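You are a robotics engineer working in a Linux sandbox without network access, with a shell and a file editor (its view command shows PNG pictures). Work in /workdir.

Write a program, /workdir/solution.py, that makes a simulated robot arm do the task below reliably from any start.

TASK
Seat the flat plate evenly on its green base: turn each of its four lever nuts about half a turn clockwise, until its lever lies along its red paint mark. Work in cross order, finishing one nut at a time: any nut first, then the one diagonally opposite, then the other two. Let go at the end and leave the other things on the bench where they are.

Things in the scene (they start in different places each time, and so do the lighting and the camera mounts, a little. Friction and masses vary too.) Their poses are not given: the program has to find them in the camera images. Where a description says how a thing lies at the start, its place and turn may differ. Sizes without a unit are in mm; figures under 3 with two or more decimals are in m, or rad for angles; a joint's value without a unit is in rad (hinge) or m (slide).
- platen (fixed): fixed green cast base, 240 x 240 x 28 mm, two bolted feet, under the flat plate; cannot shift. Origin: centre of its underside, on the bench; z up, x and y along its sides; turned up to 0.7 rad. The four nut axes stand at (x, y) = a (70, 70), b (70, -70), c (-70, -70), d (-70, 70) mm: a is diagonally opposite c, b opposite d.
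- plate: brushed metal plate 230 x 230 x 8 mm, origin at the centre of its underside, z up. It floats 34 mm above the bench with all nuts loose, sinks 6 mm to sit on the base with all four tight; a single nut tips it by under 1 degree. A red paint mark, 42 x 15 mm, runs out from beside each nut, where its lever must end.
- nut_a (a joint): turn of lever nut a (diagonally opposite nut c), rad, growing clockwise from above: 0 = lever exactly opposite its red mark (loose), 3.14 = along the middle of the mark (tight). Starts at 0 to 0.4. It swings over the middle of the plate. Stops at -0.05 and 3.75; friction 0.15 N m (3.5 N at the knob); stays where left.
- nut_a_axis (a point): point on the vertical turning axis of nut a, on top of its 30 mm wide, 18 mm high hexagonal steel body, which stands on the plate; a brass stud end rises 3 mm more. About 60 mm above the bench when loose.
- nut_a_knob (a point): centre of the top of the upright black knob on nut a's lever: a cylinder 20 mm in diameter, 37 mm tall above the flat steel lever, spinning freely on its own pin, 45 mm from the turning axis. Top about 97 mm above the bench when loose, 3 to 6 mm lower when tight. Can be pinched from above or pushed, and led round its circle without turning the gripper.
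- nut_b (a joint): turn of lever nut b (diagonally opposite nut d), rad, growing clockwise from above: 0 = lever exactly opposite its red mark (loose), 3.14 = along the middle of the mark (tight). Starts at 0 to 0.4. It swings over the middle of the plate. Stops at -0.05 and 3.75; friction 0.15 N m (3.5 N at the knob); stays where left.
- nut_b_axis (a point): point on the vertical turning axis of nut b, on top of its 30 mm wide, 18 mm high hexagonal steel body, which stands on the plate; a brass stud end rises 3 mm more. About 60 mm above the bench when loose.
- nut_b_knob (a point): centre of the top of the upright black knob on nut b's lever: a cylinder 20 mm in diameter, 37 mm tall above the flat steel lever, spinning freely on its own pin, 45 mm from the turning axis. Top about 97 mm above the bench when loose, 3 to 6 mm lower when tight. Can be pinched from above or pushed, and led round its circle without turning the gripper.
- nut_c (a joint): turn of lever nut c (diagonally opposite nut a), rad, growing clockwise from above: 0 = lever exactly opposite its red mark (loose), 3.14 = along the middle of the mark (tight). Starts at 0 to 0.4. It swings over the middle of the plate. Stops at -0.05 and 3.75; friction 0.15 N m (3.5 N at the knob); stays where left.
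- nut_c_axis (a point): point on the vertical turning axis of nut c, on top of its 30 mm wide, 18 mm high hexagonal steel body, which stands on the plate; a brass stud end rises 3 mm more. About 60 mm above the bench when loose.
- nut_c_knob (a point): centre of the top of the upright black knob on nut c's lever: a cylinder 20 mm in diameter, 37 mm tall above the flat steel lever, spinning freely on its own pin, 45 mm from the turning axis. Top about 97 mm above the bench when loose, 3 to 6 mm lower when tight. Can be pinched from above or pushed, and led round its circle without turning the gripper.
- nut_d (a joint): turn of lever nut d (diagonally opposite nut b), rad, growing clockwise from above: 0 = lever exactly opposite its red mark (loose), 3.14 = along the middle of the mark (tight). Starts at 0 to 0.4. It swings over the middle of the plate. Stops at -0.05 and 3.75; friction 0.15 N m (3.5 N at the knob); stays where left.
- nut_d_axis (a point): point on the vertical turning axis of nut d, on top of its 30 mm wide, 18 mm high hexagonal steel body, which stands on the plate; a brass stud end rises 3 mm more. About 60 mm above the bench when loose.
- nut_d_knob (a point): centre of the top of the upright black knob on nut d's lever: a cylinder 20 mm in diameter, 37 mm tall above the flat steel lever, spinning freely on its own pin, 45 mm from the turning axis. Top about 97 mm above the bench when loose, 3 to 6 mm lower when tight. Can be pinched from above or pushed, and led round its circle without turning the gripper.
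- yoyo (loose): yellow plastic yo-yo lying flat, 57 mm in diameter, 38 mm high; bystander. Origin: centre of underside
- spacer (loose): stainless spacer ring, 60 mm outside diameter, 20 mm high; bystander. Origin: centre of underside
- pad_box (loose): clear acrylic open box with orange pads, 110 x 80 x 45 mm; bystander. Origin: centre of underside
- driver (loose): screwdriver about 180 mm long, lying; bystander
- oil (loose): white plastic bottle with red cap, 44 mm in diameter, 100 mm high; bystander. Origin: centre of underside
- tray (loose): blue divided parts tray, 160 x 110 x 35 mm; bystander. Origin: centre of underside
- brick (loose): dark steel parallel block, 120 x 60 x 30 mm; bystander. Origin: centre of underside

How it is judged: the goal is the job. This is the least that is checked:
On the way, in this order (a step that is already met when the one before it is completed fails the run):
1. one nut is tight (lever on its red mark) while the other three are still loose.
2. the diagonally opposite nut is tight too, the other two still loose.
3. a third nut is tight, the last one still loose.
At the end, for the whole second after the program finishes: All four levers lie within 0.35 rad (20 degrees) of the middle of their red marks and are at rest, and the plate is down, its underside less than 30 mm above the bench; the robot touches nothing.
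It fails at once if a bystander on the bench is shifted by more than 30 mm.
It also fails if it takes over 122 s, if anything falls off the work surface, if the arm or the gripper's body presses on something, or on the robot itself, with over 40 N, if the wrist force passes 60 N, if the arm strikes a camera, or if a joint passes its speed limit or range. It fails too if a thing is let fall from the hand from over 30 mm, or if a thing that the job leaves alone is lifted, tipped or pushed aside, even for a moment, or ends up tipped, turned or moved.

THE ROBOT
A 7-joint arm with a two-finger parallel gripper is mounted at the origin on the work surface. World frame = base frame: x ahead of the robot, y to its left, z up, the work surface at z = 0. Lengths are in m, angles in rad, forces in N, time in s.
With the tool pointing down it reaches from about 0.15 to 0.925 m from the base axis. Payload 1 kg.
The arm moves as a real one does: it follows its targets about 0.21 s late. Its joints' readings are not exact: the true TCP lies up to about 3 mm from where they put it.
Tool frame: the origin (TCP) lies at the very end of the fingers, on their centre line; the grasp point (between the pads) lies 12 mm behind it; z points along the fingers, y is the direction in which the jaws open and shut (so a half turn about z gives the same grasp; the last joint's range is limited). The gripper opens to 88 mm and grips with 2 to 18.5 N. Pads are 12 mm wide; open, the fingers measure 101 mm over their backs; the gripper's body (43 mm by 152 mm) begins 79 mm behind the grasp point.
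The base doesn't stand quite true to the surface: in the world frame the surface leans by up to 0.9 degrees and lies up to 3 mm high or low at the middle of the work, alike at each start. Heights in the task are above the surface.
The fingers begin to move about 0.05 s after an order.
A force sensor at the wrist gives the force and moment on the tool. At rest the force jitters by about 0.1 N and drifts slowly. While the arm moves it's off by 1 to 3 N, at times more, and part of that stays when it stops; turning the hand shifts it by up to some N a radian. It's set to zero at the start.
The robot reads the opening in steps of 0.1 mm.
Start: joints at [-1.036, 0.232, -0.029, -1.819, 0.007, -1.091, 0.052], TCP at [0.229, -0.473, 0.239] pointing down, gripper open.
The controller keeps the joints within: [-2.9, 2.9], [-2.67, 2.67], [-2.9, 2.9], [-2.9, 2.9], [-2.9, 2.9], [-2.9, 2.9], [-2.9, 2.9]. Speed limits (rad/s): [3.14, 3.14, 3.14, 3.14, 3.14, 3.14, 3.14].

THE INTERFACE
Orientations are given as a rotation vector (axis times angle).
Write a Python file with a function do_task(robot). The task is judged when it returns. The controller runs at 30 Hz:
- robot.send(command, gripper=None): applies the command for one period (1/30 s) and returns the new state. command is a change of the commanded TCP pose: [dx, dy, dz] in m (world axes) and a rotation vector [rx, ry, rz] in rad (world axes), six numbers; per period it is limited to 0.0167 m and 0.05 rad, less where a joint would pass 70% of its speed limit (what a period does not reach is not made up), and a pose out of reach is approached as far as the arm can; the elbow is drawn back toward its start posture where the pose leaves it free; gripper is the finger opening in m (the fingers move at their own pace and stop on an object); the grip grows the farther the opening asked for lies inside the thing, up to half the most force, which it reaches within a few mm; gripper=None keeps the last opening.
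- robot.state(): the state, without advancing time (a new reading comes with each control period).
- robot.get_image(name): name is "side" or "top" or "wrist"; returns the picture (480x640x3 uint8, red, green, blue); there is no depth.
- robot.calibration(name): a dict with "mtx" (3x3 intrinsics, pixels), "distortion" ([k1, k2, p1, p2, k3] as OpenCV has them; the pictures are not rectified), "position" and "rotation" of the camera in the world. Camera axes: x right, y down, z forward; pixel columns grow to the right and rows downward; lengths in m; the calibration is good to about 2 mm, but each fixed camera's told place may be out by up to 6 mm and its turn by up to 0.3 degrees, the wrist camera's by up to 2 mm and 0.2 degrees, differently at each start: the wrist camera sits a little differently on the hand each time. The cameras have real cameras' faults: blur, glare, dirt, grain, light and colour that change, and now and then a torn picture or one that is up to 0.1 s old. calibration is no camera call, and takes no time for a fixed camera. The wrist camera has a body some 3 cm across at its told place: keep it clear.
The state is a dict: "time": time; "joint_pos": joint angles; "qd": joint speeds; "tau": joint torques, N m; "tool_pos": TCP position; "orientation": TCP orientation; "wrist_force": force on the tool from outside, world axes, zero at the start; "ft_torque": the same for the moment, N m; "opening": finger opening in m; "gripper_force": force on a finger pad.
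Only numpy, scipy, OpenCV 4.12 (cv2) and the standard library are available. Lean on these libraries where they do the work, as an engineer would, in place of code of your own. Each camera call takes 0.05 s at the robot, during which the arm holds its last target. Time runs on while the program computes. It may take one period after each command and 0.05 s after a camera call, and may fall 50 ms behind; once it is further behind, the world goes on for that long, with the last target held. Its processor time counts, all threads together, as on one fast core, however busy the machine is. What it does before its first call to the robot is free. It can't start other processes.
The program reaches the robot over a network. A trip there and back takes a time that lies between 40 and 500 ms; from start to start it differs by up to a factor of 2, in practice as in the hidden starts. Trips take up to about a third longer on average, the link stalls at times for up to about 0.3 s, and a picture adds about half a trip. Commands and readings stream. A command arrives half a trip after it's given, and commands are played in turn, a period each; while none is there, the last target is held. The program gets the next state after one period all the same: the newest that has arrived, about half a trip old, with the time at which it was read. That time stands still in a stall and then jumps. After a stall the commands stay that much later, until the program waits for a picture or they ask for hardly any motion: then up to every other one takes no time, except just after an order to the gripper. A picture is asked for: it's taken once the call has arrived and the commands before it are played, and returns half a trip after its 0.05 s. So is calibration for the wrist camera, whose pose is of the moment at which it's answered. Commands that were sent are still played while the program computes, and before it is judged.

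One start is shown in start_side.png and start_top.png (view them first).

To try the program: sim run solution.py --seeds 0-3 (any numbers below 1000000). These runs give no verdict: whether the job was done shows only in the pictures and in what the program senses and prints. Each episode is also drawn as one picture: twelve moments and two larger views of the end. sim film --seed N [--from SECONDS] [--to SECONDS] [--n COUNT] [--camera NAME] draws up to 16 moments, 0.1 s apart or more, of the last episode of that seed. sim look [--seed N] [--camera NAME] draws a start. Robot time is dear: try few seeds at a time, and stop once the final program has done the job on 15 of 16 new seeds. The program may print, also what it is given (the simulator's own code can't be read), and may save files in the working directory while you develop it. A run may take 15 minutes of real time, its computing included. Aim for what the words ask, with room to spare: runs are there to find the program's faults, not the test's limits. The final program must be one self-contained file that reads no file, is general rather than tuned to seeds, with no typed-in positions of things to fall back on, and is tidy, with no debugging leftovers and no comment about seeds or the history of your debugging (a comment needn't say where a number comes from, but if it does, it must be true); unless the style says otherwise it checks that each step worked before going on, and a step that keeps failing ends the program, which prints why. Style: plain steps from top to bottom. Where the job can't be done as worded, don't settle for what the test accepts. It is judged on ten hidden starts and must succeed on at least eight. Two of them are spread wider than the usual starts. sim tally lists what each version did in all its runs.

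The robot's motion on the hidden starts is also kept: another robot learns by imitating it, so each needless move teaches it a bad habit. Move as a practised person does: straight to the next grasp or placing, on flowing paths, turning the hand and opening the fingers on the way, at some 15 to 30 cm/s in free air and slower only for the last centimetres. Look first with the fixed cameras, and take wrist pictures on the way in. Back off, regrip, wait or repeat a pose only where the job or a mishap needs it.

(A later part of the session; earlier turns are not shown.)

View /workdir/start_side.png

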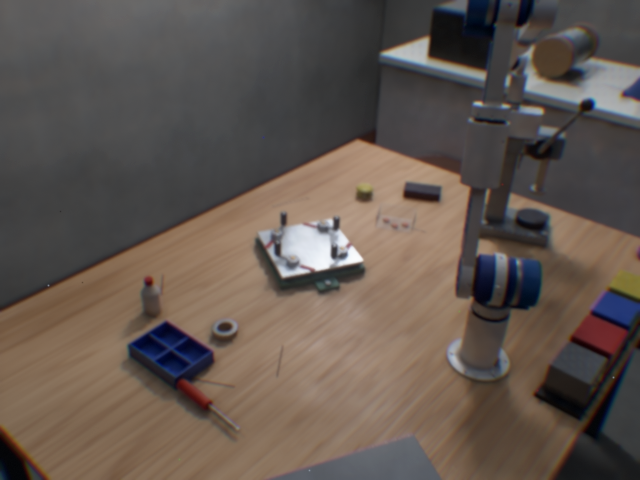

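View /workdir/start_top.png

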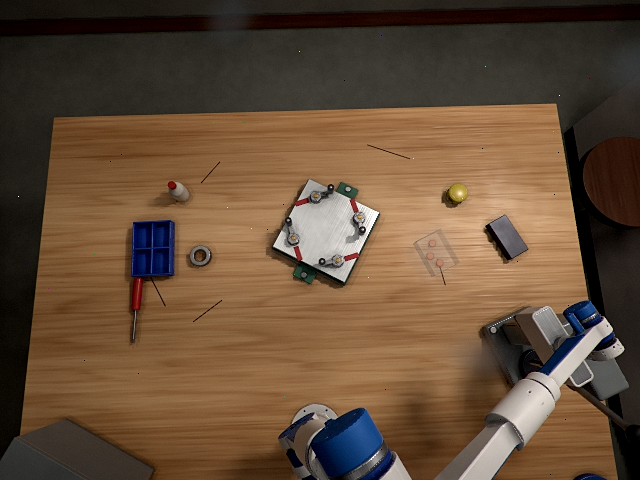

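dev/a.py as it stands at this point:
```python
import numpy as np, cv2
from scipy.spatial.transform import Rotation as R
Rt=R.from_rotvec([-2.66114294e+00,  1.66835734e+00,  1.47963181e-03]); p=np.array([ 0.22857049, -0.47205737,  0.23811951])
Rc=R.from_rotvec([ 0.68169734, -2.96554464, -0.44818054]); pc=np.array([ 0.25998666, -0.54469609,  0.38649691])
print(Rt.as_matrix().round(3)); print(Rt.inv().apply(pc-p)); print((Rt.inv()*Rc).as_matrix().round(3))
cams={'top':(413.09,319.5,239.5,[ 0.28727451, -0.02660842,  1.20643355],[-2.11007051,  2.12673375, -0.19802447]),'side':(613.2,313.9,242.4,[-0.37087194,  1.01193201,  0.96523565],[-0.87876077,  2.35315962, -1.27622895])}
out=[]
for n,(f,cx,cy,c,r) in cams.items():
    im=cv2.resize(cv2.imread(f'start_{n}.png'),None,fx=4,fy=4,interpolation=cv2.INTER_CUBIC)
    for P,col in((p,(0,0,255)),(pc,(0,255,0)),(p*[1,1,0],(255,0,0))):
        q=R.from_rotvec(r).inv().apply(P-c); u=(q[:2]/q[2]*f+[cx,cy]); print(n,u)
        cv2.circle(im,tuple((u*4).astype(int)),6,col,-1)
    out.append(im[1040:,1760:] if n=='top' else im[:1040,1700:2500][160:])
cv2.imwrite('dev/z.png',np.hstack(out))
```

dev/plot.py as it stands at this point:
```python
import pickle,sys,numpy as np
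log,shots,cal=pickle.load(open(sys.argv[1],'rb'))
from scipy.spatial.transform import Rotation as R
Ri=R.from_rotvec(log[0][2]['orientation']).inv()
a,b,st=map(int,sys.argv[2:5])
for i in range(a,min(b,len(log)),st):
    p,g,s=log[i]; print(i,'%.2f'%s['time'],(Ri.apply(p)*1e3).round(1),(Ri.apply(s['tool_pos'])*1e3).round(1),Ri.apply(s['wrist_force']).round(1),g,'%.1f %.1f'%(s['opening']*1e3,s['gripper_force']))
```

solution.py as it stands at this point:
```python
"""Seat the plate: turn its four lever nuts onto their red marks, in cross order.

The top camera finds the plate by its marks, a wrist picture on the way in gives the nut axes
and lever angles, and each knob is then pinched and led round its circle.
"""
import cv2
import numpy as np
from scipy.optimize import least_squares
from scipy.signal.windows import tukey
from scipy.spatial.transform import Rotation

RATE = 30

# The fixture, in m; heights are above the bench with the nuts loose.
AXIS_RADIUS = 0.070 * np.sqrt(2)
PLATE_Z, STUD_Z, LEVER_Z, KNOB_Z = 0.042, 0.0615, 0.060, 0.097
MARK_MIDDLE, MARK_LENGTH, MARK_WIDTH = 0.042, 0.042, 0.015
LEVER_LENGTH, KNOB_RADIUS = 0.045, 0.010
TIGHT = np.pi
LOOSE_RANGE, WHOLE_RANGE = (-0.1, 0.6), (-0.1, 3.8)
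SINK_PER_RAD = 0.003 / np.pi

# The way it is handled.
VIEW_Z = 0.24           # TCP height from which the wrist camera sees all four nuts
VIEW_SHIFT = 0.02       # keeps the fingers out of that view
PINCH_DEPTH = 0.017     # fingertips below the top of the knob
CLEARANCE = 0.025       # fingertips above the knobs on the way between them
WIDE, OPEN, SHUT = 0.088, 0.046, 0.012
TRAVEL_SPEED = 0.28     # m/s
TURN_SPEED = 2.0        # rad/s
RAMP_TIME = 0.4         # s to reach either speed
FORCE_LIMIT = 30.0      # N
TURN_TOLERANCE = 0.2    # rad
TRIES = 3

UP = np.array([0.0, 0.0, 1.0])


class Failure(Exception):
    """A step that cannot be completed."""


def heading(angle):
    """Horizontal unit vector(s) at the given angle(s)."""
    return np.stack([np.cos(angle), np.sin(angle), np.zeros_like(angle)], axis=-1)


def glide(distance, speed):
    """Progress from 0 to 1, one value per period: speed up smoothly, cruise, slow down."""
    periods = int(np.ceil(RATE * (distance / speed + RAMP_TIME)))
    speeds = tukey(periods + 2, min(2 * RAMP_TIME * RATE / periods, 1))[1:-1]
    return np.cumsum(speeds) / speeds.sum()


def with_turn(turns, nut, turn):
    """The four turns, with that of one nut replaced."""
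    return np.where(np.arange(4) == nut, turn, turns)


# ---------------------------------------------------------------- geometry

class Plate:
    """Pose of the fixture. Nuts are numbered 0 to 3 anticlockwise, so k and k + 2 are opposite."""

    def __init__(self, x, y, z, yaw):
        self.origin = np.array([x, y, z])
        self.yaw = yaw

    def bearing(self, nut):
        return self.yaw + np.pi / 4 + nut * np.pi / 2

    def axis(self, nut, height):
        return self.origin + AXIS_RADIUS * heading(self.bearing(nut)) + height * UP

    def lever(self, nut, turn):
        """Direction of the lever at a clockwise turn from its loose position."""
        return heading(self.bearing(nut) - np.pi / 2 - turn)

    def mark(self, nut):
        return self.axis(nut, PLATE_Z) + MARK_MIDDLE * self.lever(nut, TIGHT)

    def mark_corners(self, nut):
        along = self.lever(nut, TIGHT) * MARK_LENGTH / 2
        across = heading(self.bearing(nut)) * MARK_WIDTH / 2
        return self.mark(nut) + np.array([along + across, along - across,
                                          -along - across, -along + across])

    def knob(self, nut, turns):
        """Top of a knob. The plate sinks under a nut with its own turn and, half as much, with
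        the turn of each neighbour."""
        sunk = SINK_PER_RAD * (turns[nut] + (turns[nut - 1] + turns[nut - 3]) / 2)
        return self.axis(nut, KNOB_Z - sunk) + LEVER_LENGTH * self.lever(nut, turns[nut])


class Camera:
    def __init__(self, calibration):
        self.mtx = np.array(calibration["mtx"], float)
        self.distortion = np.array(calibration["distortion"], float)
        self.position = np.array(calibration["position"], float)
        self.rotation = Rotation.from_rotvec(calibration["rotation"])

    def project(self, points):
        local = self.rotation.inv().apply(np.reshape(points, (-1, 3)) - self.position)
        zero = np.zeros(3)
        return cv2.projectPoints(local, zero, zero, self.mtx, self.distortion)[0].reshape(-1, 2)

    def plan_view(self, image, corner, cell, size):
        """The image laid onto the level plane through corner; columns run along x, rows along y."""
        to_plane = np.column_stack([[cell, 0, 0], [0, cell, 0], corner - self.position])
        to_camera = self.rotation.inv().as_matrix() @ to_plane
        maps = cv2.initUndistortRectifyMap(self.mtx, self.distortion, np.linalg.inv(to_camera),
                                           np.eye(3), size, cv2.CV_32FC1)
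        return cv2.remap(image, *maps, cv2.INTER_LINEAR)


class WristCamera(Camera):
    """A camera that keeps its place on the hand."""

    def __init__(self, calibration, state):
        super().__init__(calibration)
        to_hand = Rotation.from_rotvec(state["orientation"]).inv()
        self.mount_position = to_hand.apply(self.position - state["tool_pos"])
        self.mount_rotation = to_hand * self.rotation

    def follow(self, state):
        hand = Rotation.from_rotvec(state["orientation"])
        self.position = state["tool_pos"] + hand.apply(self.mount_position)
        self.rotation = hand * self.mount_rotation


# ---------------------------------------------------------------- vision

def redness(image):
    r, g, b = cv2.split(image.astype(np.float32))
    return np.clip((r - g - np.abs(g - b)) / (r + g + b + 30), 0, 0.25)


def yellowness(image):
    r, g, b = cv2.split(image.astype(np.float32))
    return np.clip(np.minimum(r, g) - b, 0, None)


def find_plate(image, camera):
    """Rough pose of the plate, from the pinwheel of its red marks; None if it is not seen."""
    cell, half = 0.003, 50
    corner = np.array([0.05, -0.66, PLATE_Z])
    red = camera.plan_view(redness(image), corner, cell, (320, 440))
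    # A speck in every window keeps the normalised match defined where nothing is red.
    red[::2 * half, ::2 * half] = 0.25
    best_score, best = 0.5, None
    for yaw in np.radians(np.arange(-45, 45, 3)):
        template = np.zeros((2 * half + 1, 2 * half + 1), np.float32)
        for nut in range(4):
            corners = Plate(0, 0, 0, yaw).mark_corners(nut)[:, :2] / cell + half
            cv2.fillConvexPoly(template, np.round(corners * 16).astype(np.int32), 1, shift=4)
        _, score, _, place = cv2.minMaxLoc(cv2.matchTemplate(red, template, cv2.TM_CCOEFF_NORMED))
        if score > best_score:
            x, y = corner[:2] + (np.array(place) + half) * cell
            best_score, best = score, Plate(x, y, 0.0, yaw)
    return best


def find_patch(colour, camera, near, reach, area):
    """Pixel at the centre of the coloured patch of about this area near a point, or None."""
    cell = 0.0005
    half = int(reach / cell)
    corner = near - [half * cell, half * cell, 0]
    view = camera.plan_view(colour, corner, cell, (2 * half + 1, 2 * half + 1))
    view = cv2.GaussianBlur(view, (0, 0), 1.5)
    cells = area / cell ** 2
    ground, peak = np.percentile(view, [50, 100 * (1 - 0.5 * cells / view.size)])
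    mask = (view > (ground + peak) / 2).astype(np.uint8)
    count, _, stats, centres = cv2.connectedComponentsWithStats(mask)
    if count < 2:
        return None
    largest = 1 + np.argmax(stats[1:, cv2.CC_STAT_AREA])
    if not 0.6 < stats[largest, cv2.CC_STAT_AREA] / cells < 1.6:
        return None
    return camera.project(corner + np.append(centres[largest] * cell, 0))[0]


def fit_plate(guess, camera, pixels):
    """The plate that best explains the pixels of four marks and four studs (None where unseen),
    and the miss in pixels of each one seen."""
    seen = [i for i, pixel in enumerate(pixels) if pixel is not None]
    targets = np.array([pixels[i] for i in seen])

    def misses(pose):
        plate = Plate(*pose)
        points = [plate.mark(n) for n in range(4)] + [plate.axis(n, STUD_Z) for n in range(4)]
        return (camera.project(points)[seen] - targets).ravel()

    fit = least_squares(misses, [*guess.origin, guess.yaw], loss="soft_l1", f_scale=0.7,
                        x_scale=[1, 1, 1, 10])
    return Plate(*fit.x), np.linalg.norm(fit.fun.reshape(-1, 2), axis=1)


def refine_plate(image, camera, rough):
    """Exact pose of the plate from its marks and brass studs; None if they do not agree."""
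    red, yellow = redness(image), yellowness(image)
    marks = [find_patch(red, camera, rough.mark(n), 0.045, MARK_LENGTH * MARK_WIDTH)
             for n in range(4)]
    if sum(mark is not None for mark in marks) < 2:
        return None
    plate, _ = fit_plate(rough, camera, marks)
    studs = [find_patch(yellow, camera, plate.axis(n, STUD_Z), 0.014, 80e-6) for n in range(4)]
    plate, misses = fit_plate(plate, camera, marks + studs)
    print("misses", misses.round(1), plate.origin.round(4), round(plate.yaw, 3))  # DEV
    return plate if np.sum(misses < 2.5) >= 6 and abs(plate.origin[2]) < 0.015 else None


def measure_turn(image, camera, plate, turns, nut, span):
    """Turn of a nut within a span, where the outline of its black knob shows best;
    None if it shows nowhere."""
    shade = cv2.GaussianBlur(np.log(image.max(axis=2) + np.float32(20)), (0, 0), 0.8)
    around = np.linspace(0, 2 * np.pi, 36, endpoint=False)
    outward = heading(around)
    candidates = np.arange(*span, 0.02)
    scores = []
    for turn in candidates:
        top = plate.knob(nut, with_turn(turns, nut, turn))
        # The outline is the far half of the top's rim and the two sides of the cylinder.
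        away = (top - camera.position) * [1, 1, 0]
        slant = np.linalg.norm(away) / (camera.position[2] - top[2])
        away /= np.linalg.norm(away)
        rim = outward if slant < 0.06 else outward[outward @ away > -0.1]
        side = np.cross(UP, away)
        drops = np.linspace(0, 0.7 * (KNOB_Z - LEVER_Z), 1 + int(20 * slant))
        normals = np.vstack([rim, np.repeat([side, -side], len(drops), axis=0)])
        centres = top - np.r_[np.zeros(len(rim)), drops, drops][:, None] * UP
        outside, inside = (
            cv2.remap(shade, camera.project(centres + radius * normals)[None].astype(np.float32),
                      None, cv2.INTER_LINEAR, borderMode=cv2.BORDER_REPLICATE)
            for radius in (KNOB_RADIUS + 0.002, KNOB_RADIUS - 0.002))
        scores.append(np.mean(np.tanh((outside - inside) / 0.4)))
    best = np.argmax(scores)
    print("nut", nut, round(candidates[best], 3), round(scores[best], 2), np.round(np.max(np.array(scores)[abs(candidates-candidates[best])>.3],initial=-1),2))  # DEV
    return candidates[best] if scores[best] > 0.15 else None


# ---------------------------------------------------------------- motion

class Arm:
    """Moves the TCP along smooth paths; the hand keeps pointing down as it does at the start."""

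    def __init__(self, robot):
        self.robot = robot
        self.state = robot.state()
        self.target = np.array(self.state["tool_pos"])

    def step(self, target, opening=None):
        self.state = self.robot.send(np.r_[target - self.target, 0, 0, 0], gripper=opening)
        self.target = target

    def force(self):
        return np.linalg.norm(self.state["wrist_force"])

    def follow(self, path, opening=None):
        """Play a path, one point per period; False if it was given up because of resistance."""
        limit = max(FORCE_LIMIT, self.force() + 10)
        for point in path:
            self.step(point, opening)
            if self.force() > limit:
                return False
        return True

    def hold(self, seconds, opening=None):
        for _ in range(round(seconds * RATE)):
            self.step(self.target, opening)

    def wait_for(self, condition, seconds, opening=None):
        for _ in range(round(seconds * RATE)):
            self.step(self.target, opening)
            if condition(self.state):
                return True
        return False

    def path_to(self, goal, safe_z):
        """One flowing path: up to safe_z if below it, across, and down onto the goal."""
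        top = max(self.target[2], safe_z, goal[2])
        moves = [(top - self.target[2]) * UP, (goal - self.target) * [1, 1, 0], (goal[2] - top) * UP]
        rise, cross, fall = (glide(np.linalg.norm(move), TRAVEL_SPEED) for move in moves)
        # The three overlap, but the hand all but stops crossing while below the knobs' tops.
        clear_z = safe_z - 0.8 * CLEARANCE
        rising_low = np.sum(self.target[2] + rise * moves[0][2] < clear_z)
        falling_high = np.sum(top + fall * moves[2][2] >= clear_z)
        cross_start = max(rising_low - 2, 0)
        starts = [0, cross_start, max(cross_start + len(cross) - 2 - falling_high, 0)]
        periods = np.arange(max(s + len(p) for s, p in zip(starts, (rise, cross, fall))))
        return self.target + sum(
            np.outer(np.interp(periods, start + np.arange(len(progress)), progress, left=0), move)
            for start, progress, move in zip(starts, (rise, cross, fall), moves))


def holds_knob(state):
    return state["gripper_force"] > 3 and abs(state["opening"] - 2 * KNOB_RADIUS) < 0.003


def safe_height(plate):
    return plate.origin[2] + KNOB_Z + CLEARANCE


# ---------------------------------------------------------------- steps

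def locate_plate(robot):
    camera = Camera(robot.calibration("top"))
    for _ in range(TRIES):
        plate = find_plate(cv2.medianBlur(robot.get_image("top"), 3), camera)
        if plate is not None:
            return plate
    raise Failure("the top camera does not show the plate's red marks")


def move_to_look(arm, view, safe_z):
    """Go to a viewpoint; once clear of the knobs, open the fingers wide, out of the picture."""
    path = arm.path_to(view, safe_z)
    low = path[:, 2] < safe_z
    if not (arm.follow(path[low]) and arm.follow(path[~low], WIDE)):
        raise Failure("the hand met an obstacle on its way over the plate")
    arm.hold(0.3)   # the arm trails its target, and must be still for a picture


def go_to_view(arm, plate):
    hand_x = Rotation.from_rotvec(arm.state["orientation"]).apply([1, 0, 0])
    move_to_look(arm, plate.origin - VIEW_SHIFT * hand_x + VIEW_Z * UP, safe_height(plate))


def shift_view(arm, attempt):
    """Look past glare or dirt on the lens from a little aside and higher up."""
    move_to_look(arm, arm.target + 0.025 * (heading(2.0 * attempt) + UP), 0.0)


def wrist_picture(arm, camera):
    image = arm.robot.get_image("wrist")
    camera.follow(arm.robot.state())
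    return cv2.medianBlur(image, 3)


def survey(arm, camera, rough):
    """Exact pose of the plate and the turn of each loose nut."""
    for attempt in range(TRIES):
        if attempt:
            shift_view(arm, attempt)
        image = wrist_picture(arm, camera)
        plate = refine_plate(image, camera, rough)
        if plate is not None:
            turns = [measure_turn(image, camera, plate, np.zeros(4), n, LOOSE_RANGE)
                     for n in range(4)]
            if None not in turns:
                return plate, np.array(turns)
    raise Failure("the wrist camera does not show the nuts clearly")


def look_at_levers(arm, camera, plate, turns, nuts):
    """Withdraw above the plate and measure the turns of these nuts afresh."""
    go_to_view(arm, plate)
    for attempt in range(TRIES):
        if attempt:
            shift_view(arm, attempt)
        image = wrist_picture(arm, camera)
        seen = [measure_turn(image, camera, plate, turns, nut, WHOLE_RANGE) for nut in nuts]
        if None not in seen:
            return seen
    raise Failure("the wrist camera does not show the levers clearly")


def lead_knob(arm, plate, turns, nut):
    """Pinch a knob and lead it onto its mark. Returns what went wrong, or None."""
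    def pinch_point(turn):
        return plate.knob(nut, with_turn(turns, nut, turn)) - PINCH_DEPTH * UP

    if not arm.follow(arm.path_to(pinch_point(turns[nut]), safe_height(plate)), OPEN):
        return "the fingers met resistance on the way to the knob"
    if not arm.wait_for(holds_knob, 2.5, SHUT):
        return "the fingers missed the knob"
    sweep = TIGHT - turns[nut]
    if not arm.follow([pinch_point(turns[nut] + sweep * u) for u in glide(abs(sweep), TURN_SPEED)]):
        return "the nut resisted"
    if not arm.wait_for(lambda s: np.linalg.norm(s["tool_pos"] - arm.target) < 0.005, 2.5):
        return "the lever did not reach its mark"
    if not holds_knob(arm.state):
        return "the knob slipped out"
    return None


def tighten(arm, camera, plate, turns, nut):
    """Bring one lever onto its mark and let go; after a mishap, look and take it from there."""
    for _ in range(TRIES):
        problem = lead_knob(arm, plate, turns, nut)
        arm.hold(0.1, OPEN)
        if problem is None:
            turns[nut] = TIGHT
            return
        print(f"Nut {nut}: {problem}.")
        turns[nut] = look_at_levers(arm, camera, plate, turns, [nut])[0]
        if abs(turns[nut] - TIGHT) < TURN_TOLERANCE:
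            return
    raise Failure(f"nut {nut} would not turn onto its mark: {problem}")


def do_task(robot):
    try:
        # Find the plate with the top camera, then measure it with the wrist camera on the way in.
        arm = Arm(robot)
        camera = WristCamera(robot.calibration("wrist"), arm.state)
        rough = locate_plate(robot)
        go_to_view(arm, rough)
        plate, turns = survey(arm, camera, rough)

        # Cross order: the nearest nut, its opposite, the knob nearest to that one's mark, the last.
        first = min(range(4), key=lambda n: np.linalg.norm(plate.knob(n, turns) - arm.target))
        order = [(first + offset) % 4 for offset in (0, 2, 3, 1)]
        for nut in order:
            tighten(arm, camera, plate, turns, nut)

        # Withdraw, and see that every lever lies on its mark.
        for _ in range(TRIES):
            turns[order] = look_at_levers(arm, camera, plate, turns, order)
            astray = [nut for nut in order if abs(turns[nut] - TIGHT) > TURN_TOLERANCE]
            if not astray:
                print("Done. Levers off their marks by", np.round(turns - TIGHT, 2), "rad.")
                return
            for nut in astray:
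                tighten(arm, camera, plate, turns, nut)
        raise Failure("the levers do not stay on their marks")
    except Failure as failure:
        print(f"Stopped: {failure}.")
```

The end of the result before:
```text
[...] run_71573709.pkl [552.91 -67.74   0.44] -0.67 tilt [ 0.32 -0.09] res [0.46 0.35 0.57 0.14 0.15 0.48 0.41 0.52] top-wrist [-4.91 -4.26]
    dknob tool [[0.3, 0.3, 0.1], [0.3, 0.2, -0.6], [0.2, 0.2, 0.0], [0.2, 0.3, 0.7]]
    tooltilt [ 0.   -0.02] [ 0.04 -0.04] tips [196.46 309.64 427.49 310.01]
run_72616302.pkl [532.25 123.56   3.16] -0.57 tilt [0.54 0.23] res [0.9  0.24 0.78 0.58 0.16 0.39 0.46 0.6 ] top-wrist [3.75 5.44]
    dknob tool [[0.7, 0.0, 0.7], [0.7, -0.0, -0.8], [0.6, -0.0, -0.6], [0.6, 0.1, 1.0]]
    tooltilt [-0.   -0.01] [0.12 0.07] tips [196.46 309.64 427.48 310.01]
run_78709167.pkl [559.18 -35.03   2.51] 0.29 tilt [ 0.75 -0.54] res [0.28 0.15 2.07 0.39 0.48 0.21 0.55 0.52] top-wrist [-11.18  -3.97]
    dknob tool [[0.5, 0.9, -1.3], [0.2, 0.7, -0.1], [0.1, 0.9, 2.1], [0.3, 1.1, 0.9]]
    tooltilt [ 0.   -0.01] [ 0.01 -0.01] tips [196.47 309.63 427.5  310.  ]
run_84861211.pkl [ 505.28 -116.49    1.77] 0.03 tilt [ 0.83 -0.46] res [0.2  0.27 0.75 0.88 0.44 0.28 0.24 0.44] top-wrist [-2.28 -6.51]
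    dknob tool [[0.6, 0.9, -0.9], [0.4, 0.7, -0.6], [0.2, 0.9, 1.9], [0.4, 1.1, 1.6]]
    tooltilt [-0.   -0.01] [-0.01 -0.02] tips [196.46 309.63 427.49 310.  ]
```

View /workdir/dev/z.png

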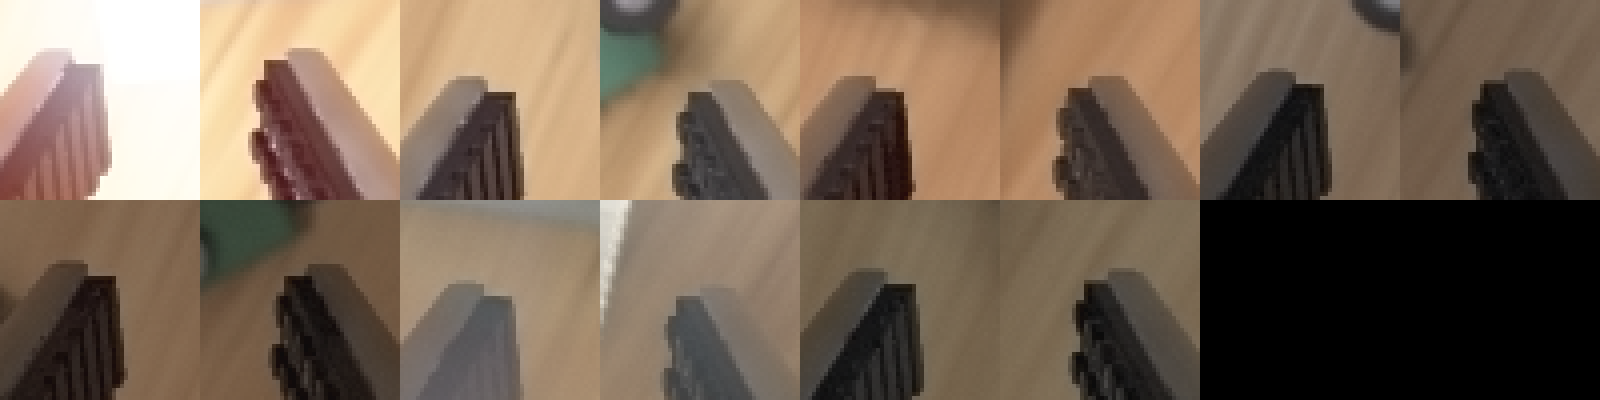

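```bash
cd /workdir; python3 - <<'E'
s=open('solution.py').read()
def rep(a,b):
    global s
    assert s.count(a)==1,a
    s=s.replace(a,b)
def between(a,b,new):
    global s
    i=s.index(a); j=s.index(b,i) if b else len(s)
    s=s[:i]+new+s[j:]
between("    def __init__(self, x, y, z, yaw)","class Camera",'''    def __init__(self, x, y, z, yaw, lean_x=0.0, lean_y=0.0):
        self.pose = np.array([x, y, z, yaw, lean_x, lean_y])
        self.origin = self.pose[:3]
        self.axes = (Rotation.from_rotvec([lean_x, lean_y, 0])
                     * Rotation.from_rotvec([0, 0, yaw])).as_matrix()

    def outward(self, nut, angle=0.0):
        """Direction from the centre to a nut, turned anticlockwise by an angle."""
        return self.axes @ heading(np.pi / 4 + nut * np.pi / 2 + angle)

    def axis(self, nut, height):
        return self.origin + AXIS_RADIUS * self.outward(nut) + height * self.axes[:, 2]

    def lever(self, nut, turn):
        """Direction of the lever at a clockwise turn from its loose position."""
        return self.outward(nut, -np.pi / 2 - turn)

    def mark(self, nut):
        return self.axis(nut, PLATE_Z) + MARK_MIDDLE * self.lever(nut, TIGHT)

    def mark_corners(self, nut):
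        along = self.lever(nut, TIGHT) * MARK_LENGTH / 2
        across = self.outward(nut) * MARK_WIDTH / 2
        return self.mark(nut) + np.array([along + across, along - across,
                                          -along - across, -along + across])

    def knob(self, nut, turns):
        """Top of a knob. Each nut's turn lowers the plate's centre and tips it toward that nut."""
        top = self.axis(nut, KNOB_Z) + LEVER_LENGTH * self.lever(nut, turns[nut])
        toward = np.array([(top - self.origin) @ self.outward(n) for n in range(4)])
        return top - SINK_PER_RAD * (turns @ (1 + toward / AXIS_RADIUS)) * UP


''')
rep("SINK_PER_RAD = 0.003 / np.pi","SINK_PER_RAD = 0.006 / (4 * TIGHT)")
rep("LOOSE_RANGE, WHOLE_RANGE = (-0.1, 0.6), (-0.1, 3.8)","LOOSE_RANGE, TIGHT_RANGE, WHOLE_RANGE = (-0.1, 0.6), (2.4, 3.8), (-0.1, 3.8)")
rep("TURN_TOLERANCE = 0.2    # rad","OVERTURN = 0.05         # rad; makes up for the arm trailing its target under load\nTURN_TOLERANCE = 0.25   # rad")
rep("CLEARANCE = 0.025 ","PINCH_SHIFT = (0.002, 0.001, 0.0)   # tool axes; centres on the pads a knob as the camera sees it\nCLEARANCE = 0.025 ")
between("    def misses(pose)","def refine_plate",'''    def misses(pose):
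        plate = Plate(*pose)
        points = [plate.mark(n) for n in range(4)] + [plate.axis(n, STUD_Z) for n in range(4)]
        lean = 0.3 * np.degrees(pose[4:])   # the bench is nearly level
        return np.r_[(camera.project(points)[seen] - targets).ravel(), lean]

    fit = least_squares(misses, guess.pose, loss="soft_l1", f_scale=0.7,
                        x_scale=[1, 1, 1, 10, 10, 10], max_nfev=40)
    errors = np.full(len(pixels), np.inf)
    errors[seen] = np.linalg.norm(fit.fun[:-2].reshape(-1, 2), axis=1)
    return Plate(*fit.x), errors


''')
rep("and the miss in pixels of each one seen.","and by how many pixels it misses each.")
between("    plate, misses = fit_plate(plate, camera, marks + studs)","def measure_turn",'''    plate, errors = fit_plate(plate, camera, marks + studs)
    print("misses", errors.round(1))  # DEV
    agreeing = errors < 2.0
    if np.sum(agreeing) < 6:
        return None
    plate, _ = fit_plate(plate, camera, [p if ok else None for p, ok in zip(marks + studs, agreeing)])
    print(plate.pose[:4].round(4), np.degrees(plate.pose[4:]).round(2))  # DEV
    return plate if abs(plate.origin[2]) < 0.015 else None


''')
rep("    None if it shows nowhere.","    NaN if it shows nowhere.")
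rep("if scores[best] > 0.15 else None","if scores[best] > 0.2 else np.nan")
between("def survey","def lead_knob",'''def survey(arm, camera, rough):
    """Exact pose of the plate and the turn of each loose nut."""
    turns = np.full(4, np.nan)
    for attempt in range(TRIES):
        image = wrist_picture(arm, camera, attempt)
        plate = refine_plate(image, camera, rough)
        if plate is None:
            continue
        for nut in np.flatnonzero(np.isnan(turns)):
            turns[nut] = measure_turn(image, camera, plate, np.zeros(4), nut, LOOSE_RANGE)
        if not np.isnan(turns).any():
            return plate, turns
    raise Failure("the wrist camera does not show the nuts clearly")


def look_at_levers(arm, camera, plate, turns, nuts, span):
    """Withdraw above the plate and measure the turns of these nuts afresh."""
    go_to_view(arm, plate)
    seen = np.full(len(nuts), np.nan)
    for attempt in range(TRIES):
        image = wrist_picture(arm, camera, attempt)
        for i in np.flatnonzero(np.isnan(seen)):
            seen[i] = measure_turn(image, camera, plate, turns, nuts[i], span)
        if not np.isnan(seen).any():
            return seen
    raise Failure("the wrist camera does not show the levers clearly")


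''')
between("def shift_view","def survey",'''def wrist_picture(arm, camera, attempt):
    """Take a picture; on later attempts from a little aside, to see past glare or dirt."""
    if attempt:
        move_to_look(arm, arm.target + 0.035 * (heading(2.0 * attempt) + UP), 0.0)
    image = arm.robot.get_image("wrist")
    camera.follow(arm.robot.state())
    return cv2.medianBlur(image, 3)


''')
rep('''    hand_x = Rotation.from_rotvec(arm.state["orientation"]).apply([1, 0, 0])
    move_to_look(arm, plate.origin - VIEW_SHIFT * hand_x + VIEW_Z * UP, safe_height(plate))''','''    view = plate.origin + arm.hand.apply(VIEW_SHIFT) + VIEW_Z * UP
    move_to_look(arm, view, safe_height(plate))''')
rep("VIEW_SHIFT = 0.02       # keeps","VIEW_SHIFT = (-0.02, 0.0, 0.0)      # tool axes; keeps")
rep('''        self.target = np.array(self.state["tool_pos"])
''','''        self.target = np.array(self.state["tool_pos"])
        self.hand = Rotation.from_rotvec(self.state["orientation"])
''')
rep("with_turn(turns, nut, turn)) - PINCH_DEPTH * UP","with_turn(turns, nut, turn)) + offset")
rep('''    def pinch_point(turn):''','''    offset = arm.hand.apply(PINCH_SHIFT) - PINCH_DEPTH * UP

    def pinch_point(turn):''')
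between("    sweep = TIGHT - turns[nut]",'        return "the nut resisted"','''    # Turn at the height at which the pads closed, so as not to bear down on the knob.
    lift = (arm.state["tool_pos"][2] - arm.target[2]) * UP
    sweep = TIGHT + OVERTURN - turns[nut]
    arc = [pinch_point(turns[nut] + sweep * u) + lift for u in glide(abs(sweep), TURN_SPEED)]
    if not arm.follow(arc):
''')
rep("turns, [nut])[0]","turns, [nut], WHOLE_RANGE)[0]")
rep("turns, order)","turns, order, TIGHT_RANGE)")
open('solution.py','w').write(s)
E
cat solution.py dev/wrap.py > dev/s.py; sim run dev/s.py --seeds 24-29
```

```text
seed 24: ran (30.47 s, 0.33 s of it while the program computed)
  peaks (forces smoothed over 0.04 s; joint_speed as a share of its limit): {'wrist_N': 16.5, 'joint_speed': 0.2}
  printed:
    misses [3.8 0.3 0.4 1.4 1.8 0.4 0.6 0.2]
    [ 5.648e-01  5.870e-02 -3.000e-04  5.485e-01] [-1.1   0.29]
    nut 0 0.12 0.31 0.16
    nut 1 0.3 0.55 0.0
    nut 2 0.12 0.59 0.06
    nut 3 0.28 0.69 0.19
    Nut 0: the lever did not reach its mark.
    nut 0 3.06 0.39 0.34
    nut 1 3.08 0.71 0.27
    nut 3 3.24 0.51 0.2
    nut 0 2.9 0.51 0.23
    nut 2 3.14 0.82 0.23
    Done. Levers off their marks by [-0.24 -0.06 -0.    0.1 ] rad.
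    run_53956260
    Fxy,Fz,minopen [([7.0, 5.0], 19.8), ([8.0, 3.0], 19.7), ([7.0, 16.0], 19.8), ([7.0, 4.0], 19.7)] free 2.0
seed 25: ran (30.12 s, 0.33 s of it while the program computed)
  peaks (forces smoothed over 0.04 s; joint_speed as a share of its limit): {'wrist_N': 11.38, 'joint_speed': 0.2}
  printed:
    misses [0.9 0.2 0.3 0.2 0.3 0.5 0.2 0.2]
    [ 0.5129 -0.0148  0.0018  0.1636] [0.91 0.01]
    nut 0 0.12 0.85 0.4
    nut 1 0.08 0.7 0.28
    nut 2 0.1 0.52 0.13
    nut 3 0.14 0.9 0.34
    Nut 0: the lever did not reach its mark.
    nut 0 3.08 0.77 0.34
    nut 1 3.12 0.67 0.28
    nut 3 3.18 0.68 0.14
    nut 0 3.14 0.67 0.43
    nut 2 3.12 0.83 0.23
    Done. Levers off their marks by [-0.   -0.02 -0.02  0.04] rad.
    run_69448051
    Fxy,Fz,minopen [([6.0, 3.0], 19.7), ([6.0, 3.0], 19.7), ([5.0, 11.0], 19.7), ([7.0, 4.0], 19.7)] free 2.0
seed 26: ran (31.52 s, 0.33 s of it while the program computed)
  peaks (forces smoothed over 0.04 s; joint_speed as a share of its limit): {'wrist_N': 8.99, 'joint_speed': 0.2}
  printed:
    misses [0.4 0.1 1.9 0.4 0.4 0.2 0.7 0.7]
    [ 0.5594 -0.0345  0.0021  0.294 ] [ 0.7  -0.41]
    nut 0 0.1 0.68 0.25
    nut 1 0.16 0.69 0.23
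    nut 2 0.2 0.53 0.11
    nut 3 0.26 0.77 0.2
    Nut 0: the lever did not reach its mark.
    nut 0 3.1 0.79 0.15
    nut 1 3.16 0.57 0.38
    nut 3 3.2 0.47 0.18
    nut 0 3.14 0.77 0.13
    nut 2 3.14 0.73 0.16
    Done. Levers off their marks by [-0.    0.02 -0.    0.06] rad.
    run_78709167
    Fxy,Fz,minopen [([5.0, 2.0], 19.7), ([5.0, 3.0], 19.7), ([5.0, 8.0], 19.7), ([6.0, 3.0], 19.7)] free 2.0
seed 27: ran (26.37 s, 0.29 s of it while the program computed)
  peaks (forces smoothed over 0.04 s; joint_speed as a share of its limit): {'wrist_N': 5.52, 'joint_speed': 0.2}
  printed:
    misses [0.6 1.4 0.1 0.3 0.2 0.5 0.4 0.2]
    [ 0.5817  0.0827  0.0012 -0.2474] [0.79 0.2 ]
    nut 0 0.2 0.84 0.09
    nut 1 0.02 0.79 0.22
    nut 2 0.24 0.44 0.13
    nut 3 0.12 0.83 0.13
    nut 1 3.22 0.59 0.19
    nut 3 3.1 0.67 0.04
    nut 0 3.18 0.68 0.1
    nut 2 3.16 0.66 0.12
    Done. Levers off their marks by [ 0.04  0.08  0.02 -0.04] rad.
    run_74788532
    Fxy,Fz,minopen [([5.0, 2.0], 19.7), ([5.0, 3.0], 19.7), ([6.0, 4.0], 19.8), ([5.0, 3.0], 19.8)] free 1.7
seed 28: ran (26.27 s, 0.28 s of it while the program computed)
  peaks (forces smoothed over 0.04 s; joint_speed as a share of its limit): {'wrist_N': 8.01, 'joint_speed': 0.21}
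  printed:
    misses [1.1 0.5 0.5 0.7 0.6 0.6 0.2 0.4]
    [0.5446 0.1083 0.0015 0.5084] [ 0.91 -0.02]
    nut 0 0.34 0.69 0.18
    nut 1 0.06 0.49 0.14
    nut 2 0.38 0.51 0.07
    nut 3 0.1 0.6 0.13
    nut 1 3.12 0.53 0.25
    nut 3 3.18 0.44 0.11
    nut 0 3.16 0.31 0.14
    nut 2 3.14 0.61 0.08
    Done. Levers off their marks by [ 0.02 -0.02 -0.    0.04] rad.
    run_52813784
    Fxy,Fz,minopen [([5.0, 3.0], 19.7), ([6.0, 2.0], 19.7), ([5.0, 6.0], 19.8), ([5.0, 3.0], 19.8)] free 1.8
seed 29: ran (28.25 s, 0.28 s of it while the program computed)
  peaks (forces smoothed over 0.04 s; joint_speed as a share of its limit): {'wrist_N': 8.18, 'joint_speed': 0.22}
  printed:
    misses [0.1 0.5 0.2 0.3 0.1 0.4 0.3 0.6]
    [ 0.5426 -0.0042  0.0025 -0.3281] [ 0.42 -0.31]
    nut 0 0.2 0.89 0.19
    nut 1 0.1 0.87 0.44
    nut 2 0.32 0.66 0.21
    nut 3 0.02 0.8 0.13
    nut 2 3.16 0.64 0.31
    nut 0 3.12 0.79 0.16
    nut 1 3.14 0.81 0.45
    nut 3 3.2 0.66 -0.01
    Done. Levers off their marks by [-0.02 -0.    0.02  0.06] rad.
    run_68334949
    Fxy,Fz,minopen [([6.0, 4.0], 19.7), ([5.0, 7.0], 19.7), ([5.0, 3.0], 19.7), ([5.0, 4.0], 19.7)] free 1.5
seed 24 drawn, picture: /workdir/pics/film_18_24.png
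seed 25 drawn, picture: /workdir/pics/film_18_25.png
seed 26 drawn, picture: /workdir/pics/film_18_26.png
seed 27 drawn, picture: /workdir/pics/film_18_27.png
seed 28 drawn, picture: /workdir/pics/film_18_28.png
seed 29 drawn, picture: /workdir/pics/film_18_29.png
6 run
```

```bash
cd /workdir; python3 dev/plot.py dev/run_69448051.pkl 395 610 4; python3 dev/plot.py dev/run_53956260.pkl 380 610 6; python3 -c "
import pickle,numpy as np
np.set_printoptions(precision=3,suppress=True,linewidth=200)
l=pickle.load(open('dev/run_69448051.pkl','rb'))[0]
for i in range(0,700,20): s=l[i][2]; print(i,s['joint_pos'],s['orientation'],s['ft_torque'])"
```

```text
395 14.85 [ 234.6 -557.1  -79.6] [ 252.  -554.7 -119.1] [-0.1 -0.2 -0.5] 0.012 46.0 0.0
399 14.97 [ 234.6 -557.1  -79.6] [ 240.5 -556.8 -110.5] [-0.8 -0.4 -1.1] 0.012 46.0 0.0
403 15.11 [ 234.6 -557.1  -79.6] [ 236.  -557.2  -94.9] [-0.3  0.2 -0.3] 0.012 46.0 0.0
407 15.24 [ 234.6 -557.1  -79.6] [ 234.9 -556.8  -84.2] [-0.3 -0.1 -0.5] 0.012 41.9 0.0
411 15.39 [ 234.6 -557.1  -79.6] [ 235.  -556.4  -80.8] [-0.3  1.4 -2.6] 0.012 19.7 9.3
415 15.50 [ 235.1 -555.9  -80.8] [ 235.  -556.4  -80.5] [-0.7  2.1 -2.2] 0.012 19.7 9.3
419 15.64 [ 236.8 -549.8  -80.6] [ 235.1 -556.5  -80.2] [-0.9  2.4 -1.8] 0.012 19.7 9.3
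423 15.78 [ 237.7 -539.   -80.3] [ 235.1 -556.6  -80. ] [-0.7  2.5 -2.7] 0.012 19.7 9.3
427 15.91 [ 235.9 -527.7  -80.1] [ 235.1 -556.6  -80. ] [-0.6  2.1 -2.7] 0.012 19.7 9.3
431 16.05 [ 231.2 -517.1  -79.9] [ 235.1 -556.6  -80. ] [-0.8  2.1 -2.6] 0.012 19.7 9.3
435 16.18 [ 224.  -508.1  -79.7] [ 234.6 -556.2  -80.3] [-1.5 -1.9 -0.3] 0.012 19.7 9.3
439 16.25 [ 214.7 -501.3  -79.6] [ 234.5 -555.3  -80.8] [-1.3 -3.6 -0.1] 0.012 19.7 9.3
443 16.46 [ 204.  -497.   -79.5] [ 237.  -540.3  -81.5] [-0.2 -4.7 -0.9] 0.012 19.7 9.3
447 16.57 [ 192.6 -495.5  -79.5] [ 236.3 -529.7  -81.5] [ 0.1 -4.5 -1.8] 0.012 19.7 9.3
451 16.73 [ 181.1 -497.1  -79.3] [ 231.9 -516.8  -81.4] [ 0.2 -3.7 -4.2] 0.012 19.7 9.3
455 16.85 [ 170.5 -501.4  -79.2] [ 225.9 -508.6  -81.1] [ 1.7 -3.3 -4. ] 0.012 19.7 9.3
459 16.98 [ 161.3 -508.4  -79. ] [ 217.3 -500.9  -80.7] [ 3.2 -2.2 -5.3] 0.012 19.7 9.3
463 17.12 [ 154.9 -516.2  -78.8] [ 207.7 -495.5  -80.6] [ 3.5  0.  -6.4] 0.012 19.7 9.3
467 17.24 [ 152.5 -520.5  -78.7] [ 197.9 -492.9  -80.5] [ 3.9  1.2 -8.5] 0.012 19.7 9.3
471 17.39 [ 152.2 -521.   -78.7] [ 185.4 -493.3  -80.2] [  3.1   3.6 -10.3] 0.012 19.7 9.3
475 17.53 [ 152.2 -521.   -78.7] [ 174.6 -496.8  -80.1] [ 2.9  3.5 -9.7] 0.012 19.7 9.3
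479 17.65 [ 152.2 -521.   -78.7] [ 167.1 -501.5  -80. ] [ 2.   4.2 -9.9] 0.012 19.7 9.3
483 17.79 [ 152.2 -521.   -78.7] [ 160.1 -508.6  -79.8] [  1.5   3.9 -10.6] 0.012 19.7 9.3
487 17.93 [ 152.2 -521.   -78.7] [ 156.9 -512.7  -79.7] [  0.6   4.1 -10.9] 0.012 19.7 9.3
491 18.04 [ 152.2 -521.   -78.7] [ 155.9 -514.   -79.7] [  0.6   3.9 -10.9] 0.012 19.7 9.3
495 18.16 [ 152.2 -521.   -78.7] [ 155.4 -514.5  -79.7] [  0.5   3.7 -10.5] 0.012 19.7 9.3
499 18.27 [ 152.2 -521.   -78.7] [ 155.  -514.8  -79.7] [  0.6   3.  -10.4] 0.012 19.7 9.3
503 18.38 [ 152.2 -521.   -78.7] [ 154.7 -515.1  -79.7] [  1.    3.6 -10.2] 0.012 19.7 9.3
507 18.59 [ 152.2 -521.   -78.7] [ 154.3 -515.4  -79.7] [ 1.3  3.5 -9.9] 0.012 19.7 9.3
511 18.68 [ 152.2 -521.   -78.7] [ 154.3 -515.4  -79.7] [  1.3   3.3 -10. ] 0.012 19.7 9.2
515 18.85 [ 152.2 -521.   -78.7] [ 154.3 -515.4  -79.7] [ 1.1  3.3 -9.9] 0.012 19.7 9.3
519 18.98 [ 152.2 -521.   -78.7] [ 154.3 -515.4  -79.7] [  1.1   3.3 -10. ] 0.012 19.7 9.2
523 19.12 [ 152.2 -521.   -78.7] [ 154.3 -515.4  -79.7] [ 1.1  3.4 -9.9] 0.012 19.7 9.3
527 19.26 [ 152.2 -521.   -78.7] [ 154.3 -515.4  -79.6] [  1.2   3.3 -10.1] 0.012 19.7 9.3
531 19.39 [ 152.2 -521.   -78.7] [ 154.3 -515.4  -79.6] [  1.    3.3 -10.2] 0.012 19.7 9.3
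535 19.52 [ 152.2 -521.   -78.7] [ 154.3 -515.4  -79.7] [  1.    3.5 -10.2] 0.012 19.7 9.3
539 19.67 [ 152.2 -521.   -78.7] [ 154.3 -515.4  -79.6] [  1.3   3.3 -10. ] 0.012 19.7 9.3
543 19.76 [ 152.2 -521.   -78.7] [ 154.3 -515.4  -79.6] [  1.3   3.3 -10.2] 0.012 19.7 9.3
547 19.92 [ 152.2 -521.   -78.7] [ 154.3 -515.4  -79.6] [  1.    3.2 -10. ] 0.046 19.7 9.3
551 20.05 [ 152.2 -521.   -80.6] [ 154.3 -515.4  -79.6] [ 1.   3.4 -9.8] 0.046 19.7 9.3
555 20.18 [ 152.3 -520.9  -95.2] [ 154.3 -515.4  -79.6] [ 1.   3.3 -9.9] 0.046 19.7 9.3
559 20.30 [ 157.3 -515.8 -125.2] [ 153.9 -515.5  -79.3] [-0.1  0.4  0.3] 0.088 21.1 0.0
563 20.46 [ 173.4 -499.3 -160.3] [ 152.9 -516.1  -77.5] [-0.3  0.5 -0.5] 0.088 42.8 0.0
567 20.55 [ 195.3 -477.  -195.4] [ 152.8 -517.8  -78.2] [-0.  -0.1  0. ] 0.088 45.5 0.0
571 20.70 [ 211.4 -460.5 -225.5] [ 152.4 -518.7  -85.6] [-0.5  0.1 -0.3] 0.088 46.0 0.0
575 20.85 [ 216.4 -455.4 -240.1] [ 153.5 -517.7 -110.4] [ 0.5 -0.3  0.3] 0.088 59.0 0.0
579 20.93 [ 216.5 -455.3 -242. ] [ 158.3 -512.9 -129.5] [-1.   0.6 -0.3] 0.088 73.8 0.0
583 21.07 [ 216.5 -455.3 -242. ] [ 176.  -496.  -165.3] [-0.6  0.7 -0.6] 0.088 87.2 0.0
587 21.26 [ 216.5 -455.3 -242. ] [ 201.3 -471.2 -210. ] [-0.3  0.8 -0.7] 0.088 88.0 0.0
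591 22.15 [ 217.5 -451.5 -240.1] [ 217.  -455.1 -242.3] [-0.2  0.2 -0. ] 0.046 88.0 0.0
595 22.30 [ 222.5 -433.5 -225.4] [ 217.1 -455.1 -242.3] [-0.3  0.5 -0. ] 0.046 88.0 0.0
599 22.43 [ 231.1 -402.2 -195.3] [ 217.1 -455.1 -242.4] [-0.2  0.2 -0.2] 0.046 88.0 0.0
603 22.55 [ 239.8 -370.9 -160. ] [ 217.1 -455.1 -242.4] [ 0.   0.4 -0.2] 0.046 77.8 0.0
607 22.69 [ 244.8 -352.9 -124.8] [ 218.1 -453.6 -241.6] [-0.1  0.2 -0.9] 0.046 52.8 0.0
380 14.48 [ 151.8 -628.5 -107.9] [ 222.2 -641.6  -83.9] [-0.1 -0.2  0.5] 0.046 46.0 0.0
386 14.66 [ 149.8 -628.1  -81.1] [ 217.2 -641.  -105.3] [-0.1  0.4  0.5] 0.046 46.0 0.0
392 14.87 [ 149.8 -628.1  -74.8] [ 186.4 -635.8 -120.2] [ 0.1  0.2 -0.4] 0.012 46.0 0.0
398 15.11 [ 149.8 -628.1  -74.8] [ 154.7 -630.1 -106.6] [-0.4 -0.5 -0.4] 0.012 46.0 0.0
404 15.31 [ 149.8 -628.1  -74.8] [ 151.  -627.9  -83.5] [-0.2  0.5 -0.1] 0.012 46.0 0.0
410 15.51 [ 149.8 -628.1  -74.8] [ 151.4 -626.4  -76.2] [-0.1  4.7 -4.6] 0.012 19.8 3.5
416 15.68 [ 152.3 -625.3  -76.2] [ 151.4 -626.4  -76.1] [-1.4  5.4 -6.6] 0.012 19.8 9.3
422 15.90 [ 159.5 -612.5  -76.2] [ 151.5 -626.5  -76.1] [-0.5  5.2 -6.7] 0.012 19.8 9.3
428 16.12 [ 162.2 -595.5  -76.2] [ 151.5 -626.5  -76.1] [-0.8  4.7 -6.5] 0.012 19.8 9.3
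434 16.24 [ 158.4 -578.7  -76.1] [ 151.1 -626.   -76.2] [-2.2  2.3 -5.5] 0.012 19.8 9.3
440 16.48 [ 148.4 -564.6  -75.9] [ 155.  -617.1  -76.9] [-2.4 -3.4 -2.2] 0.012 19.8 9.3
446 16.69 [ 134.  -555.3  -75.4] [ 161.4 -598.2  -77.1] [-2.7 -3.5 -2.4] 0.012 19.8 9.3
452 16.88 [ 117.  -552.   -74.8] [ 160.6 -582.2  -77.2] [-1.8 -4.7 -2.5] 0.012 19.8 9.2
458 17.11 [ 100.1 -555.4  -74. ] [ 155.  -568.9  -77.3] [ 0.9 -4.2 -3.8] 0.012 19.8 9.2
464 17.30 [  88.8 -562.2  -73.2] [ 145.5 -557.1  -77.1] [ 3.8 -1.2 -6.4] 0.012 19.8 9.2
470 17.50 [  87.  -563.7  -73.1] [ 131.8 -549.6  -76.7] [  5.    2.  -10.1] 0.012 19.8 9.3
476 17.66 [  87.  -563.7  -73.1] [ 118.9 -548.4  -76.3] [  3.6   4.7 -13.5] 0.012 19.8 9.3
482 17.91 [  87.  -563.7  -73.1] [ 101.3 -553.1  -75.9] [  2.    5.6 -15.2] 0.012 19.8 9.3
488 18.07 [  87.  -563.7  -73.1] [  95.5 -556.4  -75.7] [ -0.2   5.3 -15.7] 0.012 19.8 9.3
494 18.28 [  87.  -563.7  -73.1] [  93.3 -557.6  -75.7] [  0.2   4.7 -15. ] 0.012 19.8 9.3
500 18.52 [  87.  -563.7  -73.1] [  92.4 -558.1  -75.7] [  0.2   4.5 -15. ] 0.012 19.8 9.3
506 18.72 [  87.  -563.7  -73.1] [  91.8 -558.3  -75.7] [  0.5   4.2 -15. ] 0.012 19.8 9.3
512 18.89 [  87.  -563.7  -73.1] [  91.5 -558.5  -75.6] [  0.5   4.1 -15.2] 0.012 19.8 9.3
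518 19.10 [  87.  -563.7  -73.1] [  91.5 -558.5  -75.6] [  0.7   4.1 -14.9] 0.012 19.8 9.3
524 19.22 [  87.  -563.7  -73.1] [  91.5 -558.5  -75.6] [  0.5   4.3 -15.1] 0.012 19.8 9.3
530 19.47 [  87.  -563.7  -73.1] [  91.5 -558.5  -75.6] [  0.5   4.  -15. ] 0.012 19.8 9.3
536 19.68 [  87.  -563.7  -73.1] [  91.5 -558.5  -75.6] [  0.4   4.1 -15. ] 0.012 19.8 9.3
542 19.89 [  87.  -563.7  -73.1] [  91.5 -558.5  -75.6] [  0.5   4.1 -14.9] 0.012 19.8 9.3
548 20.10 [  87.  -563.7  -73.2] [  91.5 -558.5  -75.6] [  0.4   4.1 -14.9] 0.046 19.8 9.3
554 20.29 [  87.1 -563.7  -89.9] [  91.5 -558.5  -75.6] [  0.7   4.3 -15. ] 0.046 19.8 9.3
560 20.47 [ 102.8 -558.2 -138.5] [  91.3 -558.6  -75.3] [ 0.7  0.3 -1. ] 0.088 20.5 0.4
566 20.72 [ 144.6 -543.8 -192.3] [  89.2 -559.5  -72.6] [-0.  -0.5 -0. ] 0.088 45.5 0.0
572 20.86 [ 171.1 -534.6 -232.7] [  88.2 -561.1  -80.9] [0.1 0.2 1.2] 0.088 46.0 0.0
578 21.11 [ 173.  -534.  -239.9] [  97.  -559.5 -127.2] [-0.7  0.4 -0.2] 0.088 69.3 0.0
584 21.12 [ 173.  -534.  -239.9] [  98.  -559.2 -129.2] [-1.3  0.2  0.3] 0.088 70.8 0.0
590 22.38 [ 175.1 -530.9 -239.2] [ 174.2 -533.5 -240.2] [-0.8 -0.6 -0.1] 0.046 88.0 0.0
596 22.52 [ 193.5 -504.2 -217.3] [ 173.9 -533.7 -240.2] [-0.8 -0.5 -0.1] 0.046 88.0 0.0
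602 22.79 [ 221.4 -463.8 -167.9] [ 173.7 -533.8 -240.4] [-0.8 -0.5  0.2] 0.046 72.2 0.0
608 22.96 [ 236.6 -441.8 -116.2] [ 176.6 -530.3 -238.7] [-0.4 -0.3 -0.5] 0.046 48.0 0.0
0 [-1.036  0.231 -0.029 -1.82   0.008 -1.091  0.052] [-2.661  1.668  0.001] [0.006 0.    0.003]
20 [-1.031  0.226 -0.029 -1.825  0.007 -1.09   0.061] [ 2.659 -1.673  0.   ] [-0.03   0.006 -0.005]
40 [-0.853  0.112  0.033 -1.958 -0.004 -1.071  0.303] [-2.661  1.67  -0.001] [-0.007 -0.007 -0.003]
60 [-0.548  0.036  0.179 -2.041 -0.007 -1.064  0.755] [-2.661  1.669 -0.001] [-0.011 -0.02  -0.005]
80 [-0.162  0.142  0.251 -1.924 -0.04  -1.08   1.226] [ 2.661 -1.669  0.   ] [-0.003 -0.011 -0.006]
100 [-0.142  0.145  0.24  -1.931 -0.039 -1.067  1.236] [-2.659  1.669 -0.005] [-0.035 -0.014 -0.007]
120 [ 0.035  0.268  0.216 -2.118 -0.081 -0.765  1.42 ] [ 2.663 -1.666 -0.002] [ 0.008 -0.01  -0.004]
140 [ 0.094  0.316  0.153 -2.134 -0.074 -0.698  1.416] [ 2.66  -1.668 -0.002] [-0.134  0.537 -0.008]
160 [ 0.109  0.331  0.107 -2.108 -0.052 -0.706  1.366] [ 2.665 -1.664 -0.003] [0.231 0.981 0.001]
180 [ 0.043  0.33   0.056 -2.114 -0.027 -0.693  1.234] [-2.66   1.664 -0.006] [ 0.815 -0.012 -0.015]
200 [ 0.043  0.271  0.017 -2.211 -0.01  -0.657  1.192] [ 2.659 -1.673  0.004] [-0.204 -0.871 -0.011]
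220 [ 0.088  0.249 -0.004 -2.25   0.001 -0.644  1.204] [ 2.66  -1.669 -0.001] [-0.722 -0.305  0.002]
240 [ 0.103  0.239 -0.018 -2.241  0.008 -0.667  1.198] [ 2.661 -1.666 -0.007] [ 0.004 -0.01   0.   ]
260 [-0.048  0.354 -0.041 -1.948  0.019 -0.837  1.02 ] [-2.662  1.667 -0.004] [-0.002 -0.014 -0.005]
280 [-0.118  0.493 -0.025 -1.853  0.016 -0.797  0.968] [ 2.662 -1.668 -0.001] [-0.196  0.239 -0.007]
300 [-0.122  0.494 -0.021 -1.854  0.014 -0.794  0.97 ] [ 2.662 -1.669 -0.001] [ 0.002  0.42  -0.004]
320 [-0.061  0.465 -0.02  -1.901  0.011 -0.779  1.036] [ 2.657 -1.671 -0.004] [-0.832  0.483 -0.001]
340 [-0.001  0.507 -0.001 -1.829  0.003 -0.808  1.113] [ 2.664 -1.665 -0.006] [-0.063  0.891 -0.008]
360 [-0.023  0.561  0.009 -1.732 -0.006 -0.848  1.109] [-2.662  1.669  0.   ] [ 0.007  0.842 -0.011]
380 [-0.024  0.557  0.011 -1.726 -0.007 -0.859  1.109] [-2.662  1.667 -0.001] [-0.013 -0.007 -0.008]
400 [ 0.083  0.501  0.018 -1.761 -0.011 -0.877  1.223] [-2.663  1.664 -0.003] [ 0.01  -0.011 -0.011]
420 [ 0.091  0.535  0.015 -1.781 -0.011 -0.827  1.232] [ 2.661 -1.669 -0.001] [-0.11   0.483  0.005]
440 [ 0.09   0.527  0.014 -1.791 -0.007 -0.818  1.222] [-2.662  1.659 -0.005] [ 0.402 -0.515 -0.027]
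460 [ 0.111  0.449 -0.008 -1.932  0.001 -0.761  1.226] [ 2.657 -1.673  0.003] [-0.591 -0.514 -0.002]
480 [ 0.203  0.435 -0.011 -1.958  0.001 -0.757  1.322] [ 2.647 -1.676 -0.004] [-0.634  0.486  0.005]
500 [ 0.223  0.446 -0.008 -1.939  0.001 -0.763  1.341] [ 2.652 -1.672 -0.005] [-0.43   0.449  0.002]
520 [ 0.227  0.447 -0.01  -1.938  0.003 -0.763  1.339] [ 2.653 -1.671 -0.005] [-0.438  0.379  0.002]
540 [ 0.229  0.447 -0.013 -1.938  0.005 -0.763  1.338] [ 2.653 -1.671 -0.005] [-0.435  0.382  0.005]
560 [ 0.231  0.449 -0.015 -1.938  0.008 -0.762  1.337] [ 2.653 -1.673 -0.007] [ 0.    -0.01  -0.001]
580 [ 0.216  0.36  -0.019 -1.904  0.01  -0.88   1.304] [ 2.668 -1.657 -0.004] [ 0.022 -0.01  -0.002]
600 [ 0.12   0.196 -0.061 -1.856  0.013 -1.089  1.174] [ 2.662 -1.669 -0.   ] [-0.    -0.003  0.   ]
620 [ 0.062  0.184 -0.104 -2.04   0.024 -0.915  1.064] [-2.661  1.666 -0.005] [ 0.001 -0.008  0.003]
640 [ 0.002  0.301 -0.111 -2.183  0.052 -0.661  0.978] [ 2.659 -1.671 -0.001] [-0.347  0.54  -0.   ]
660 [-0.003  0.303 -0.101 -2.185  0.049 -0.659  0.983] [ 2.66  -1.669 -0.003] [-0.385  0.261 -0.002]
680 [ 0.013  0.352 -0.079 -2.102  0.041 -0.691  1.026] [ 2.662 -1.666 -0.002] [-0.728  0.895 -0.   ]
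```

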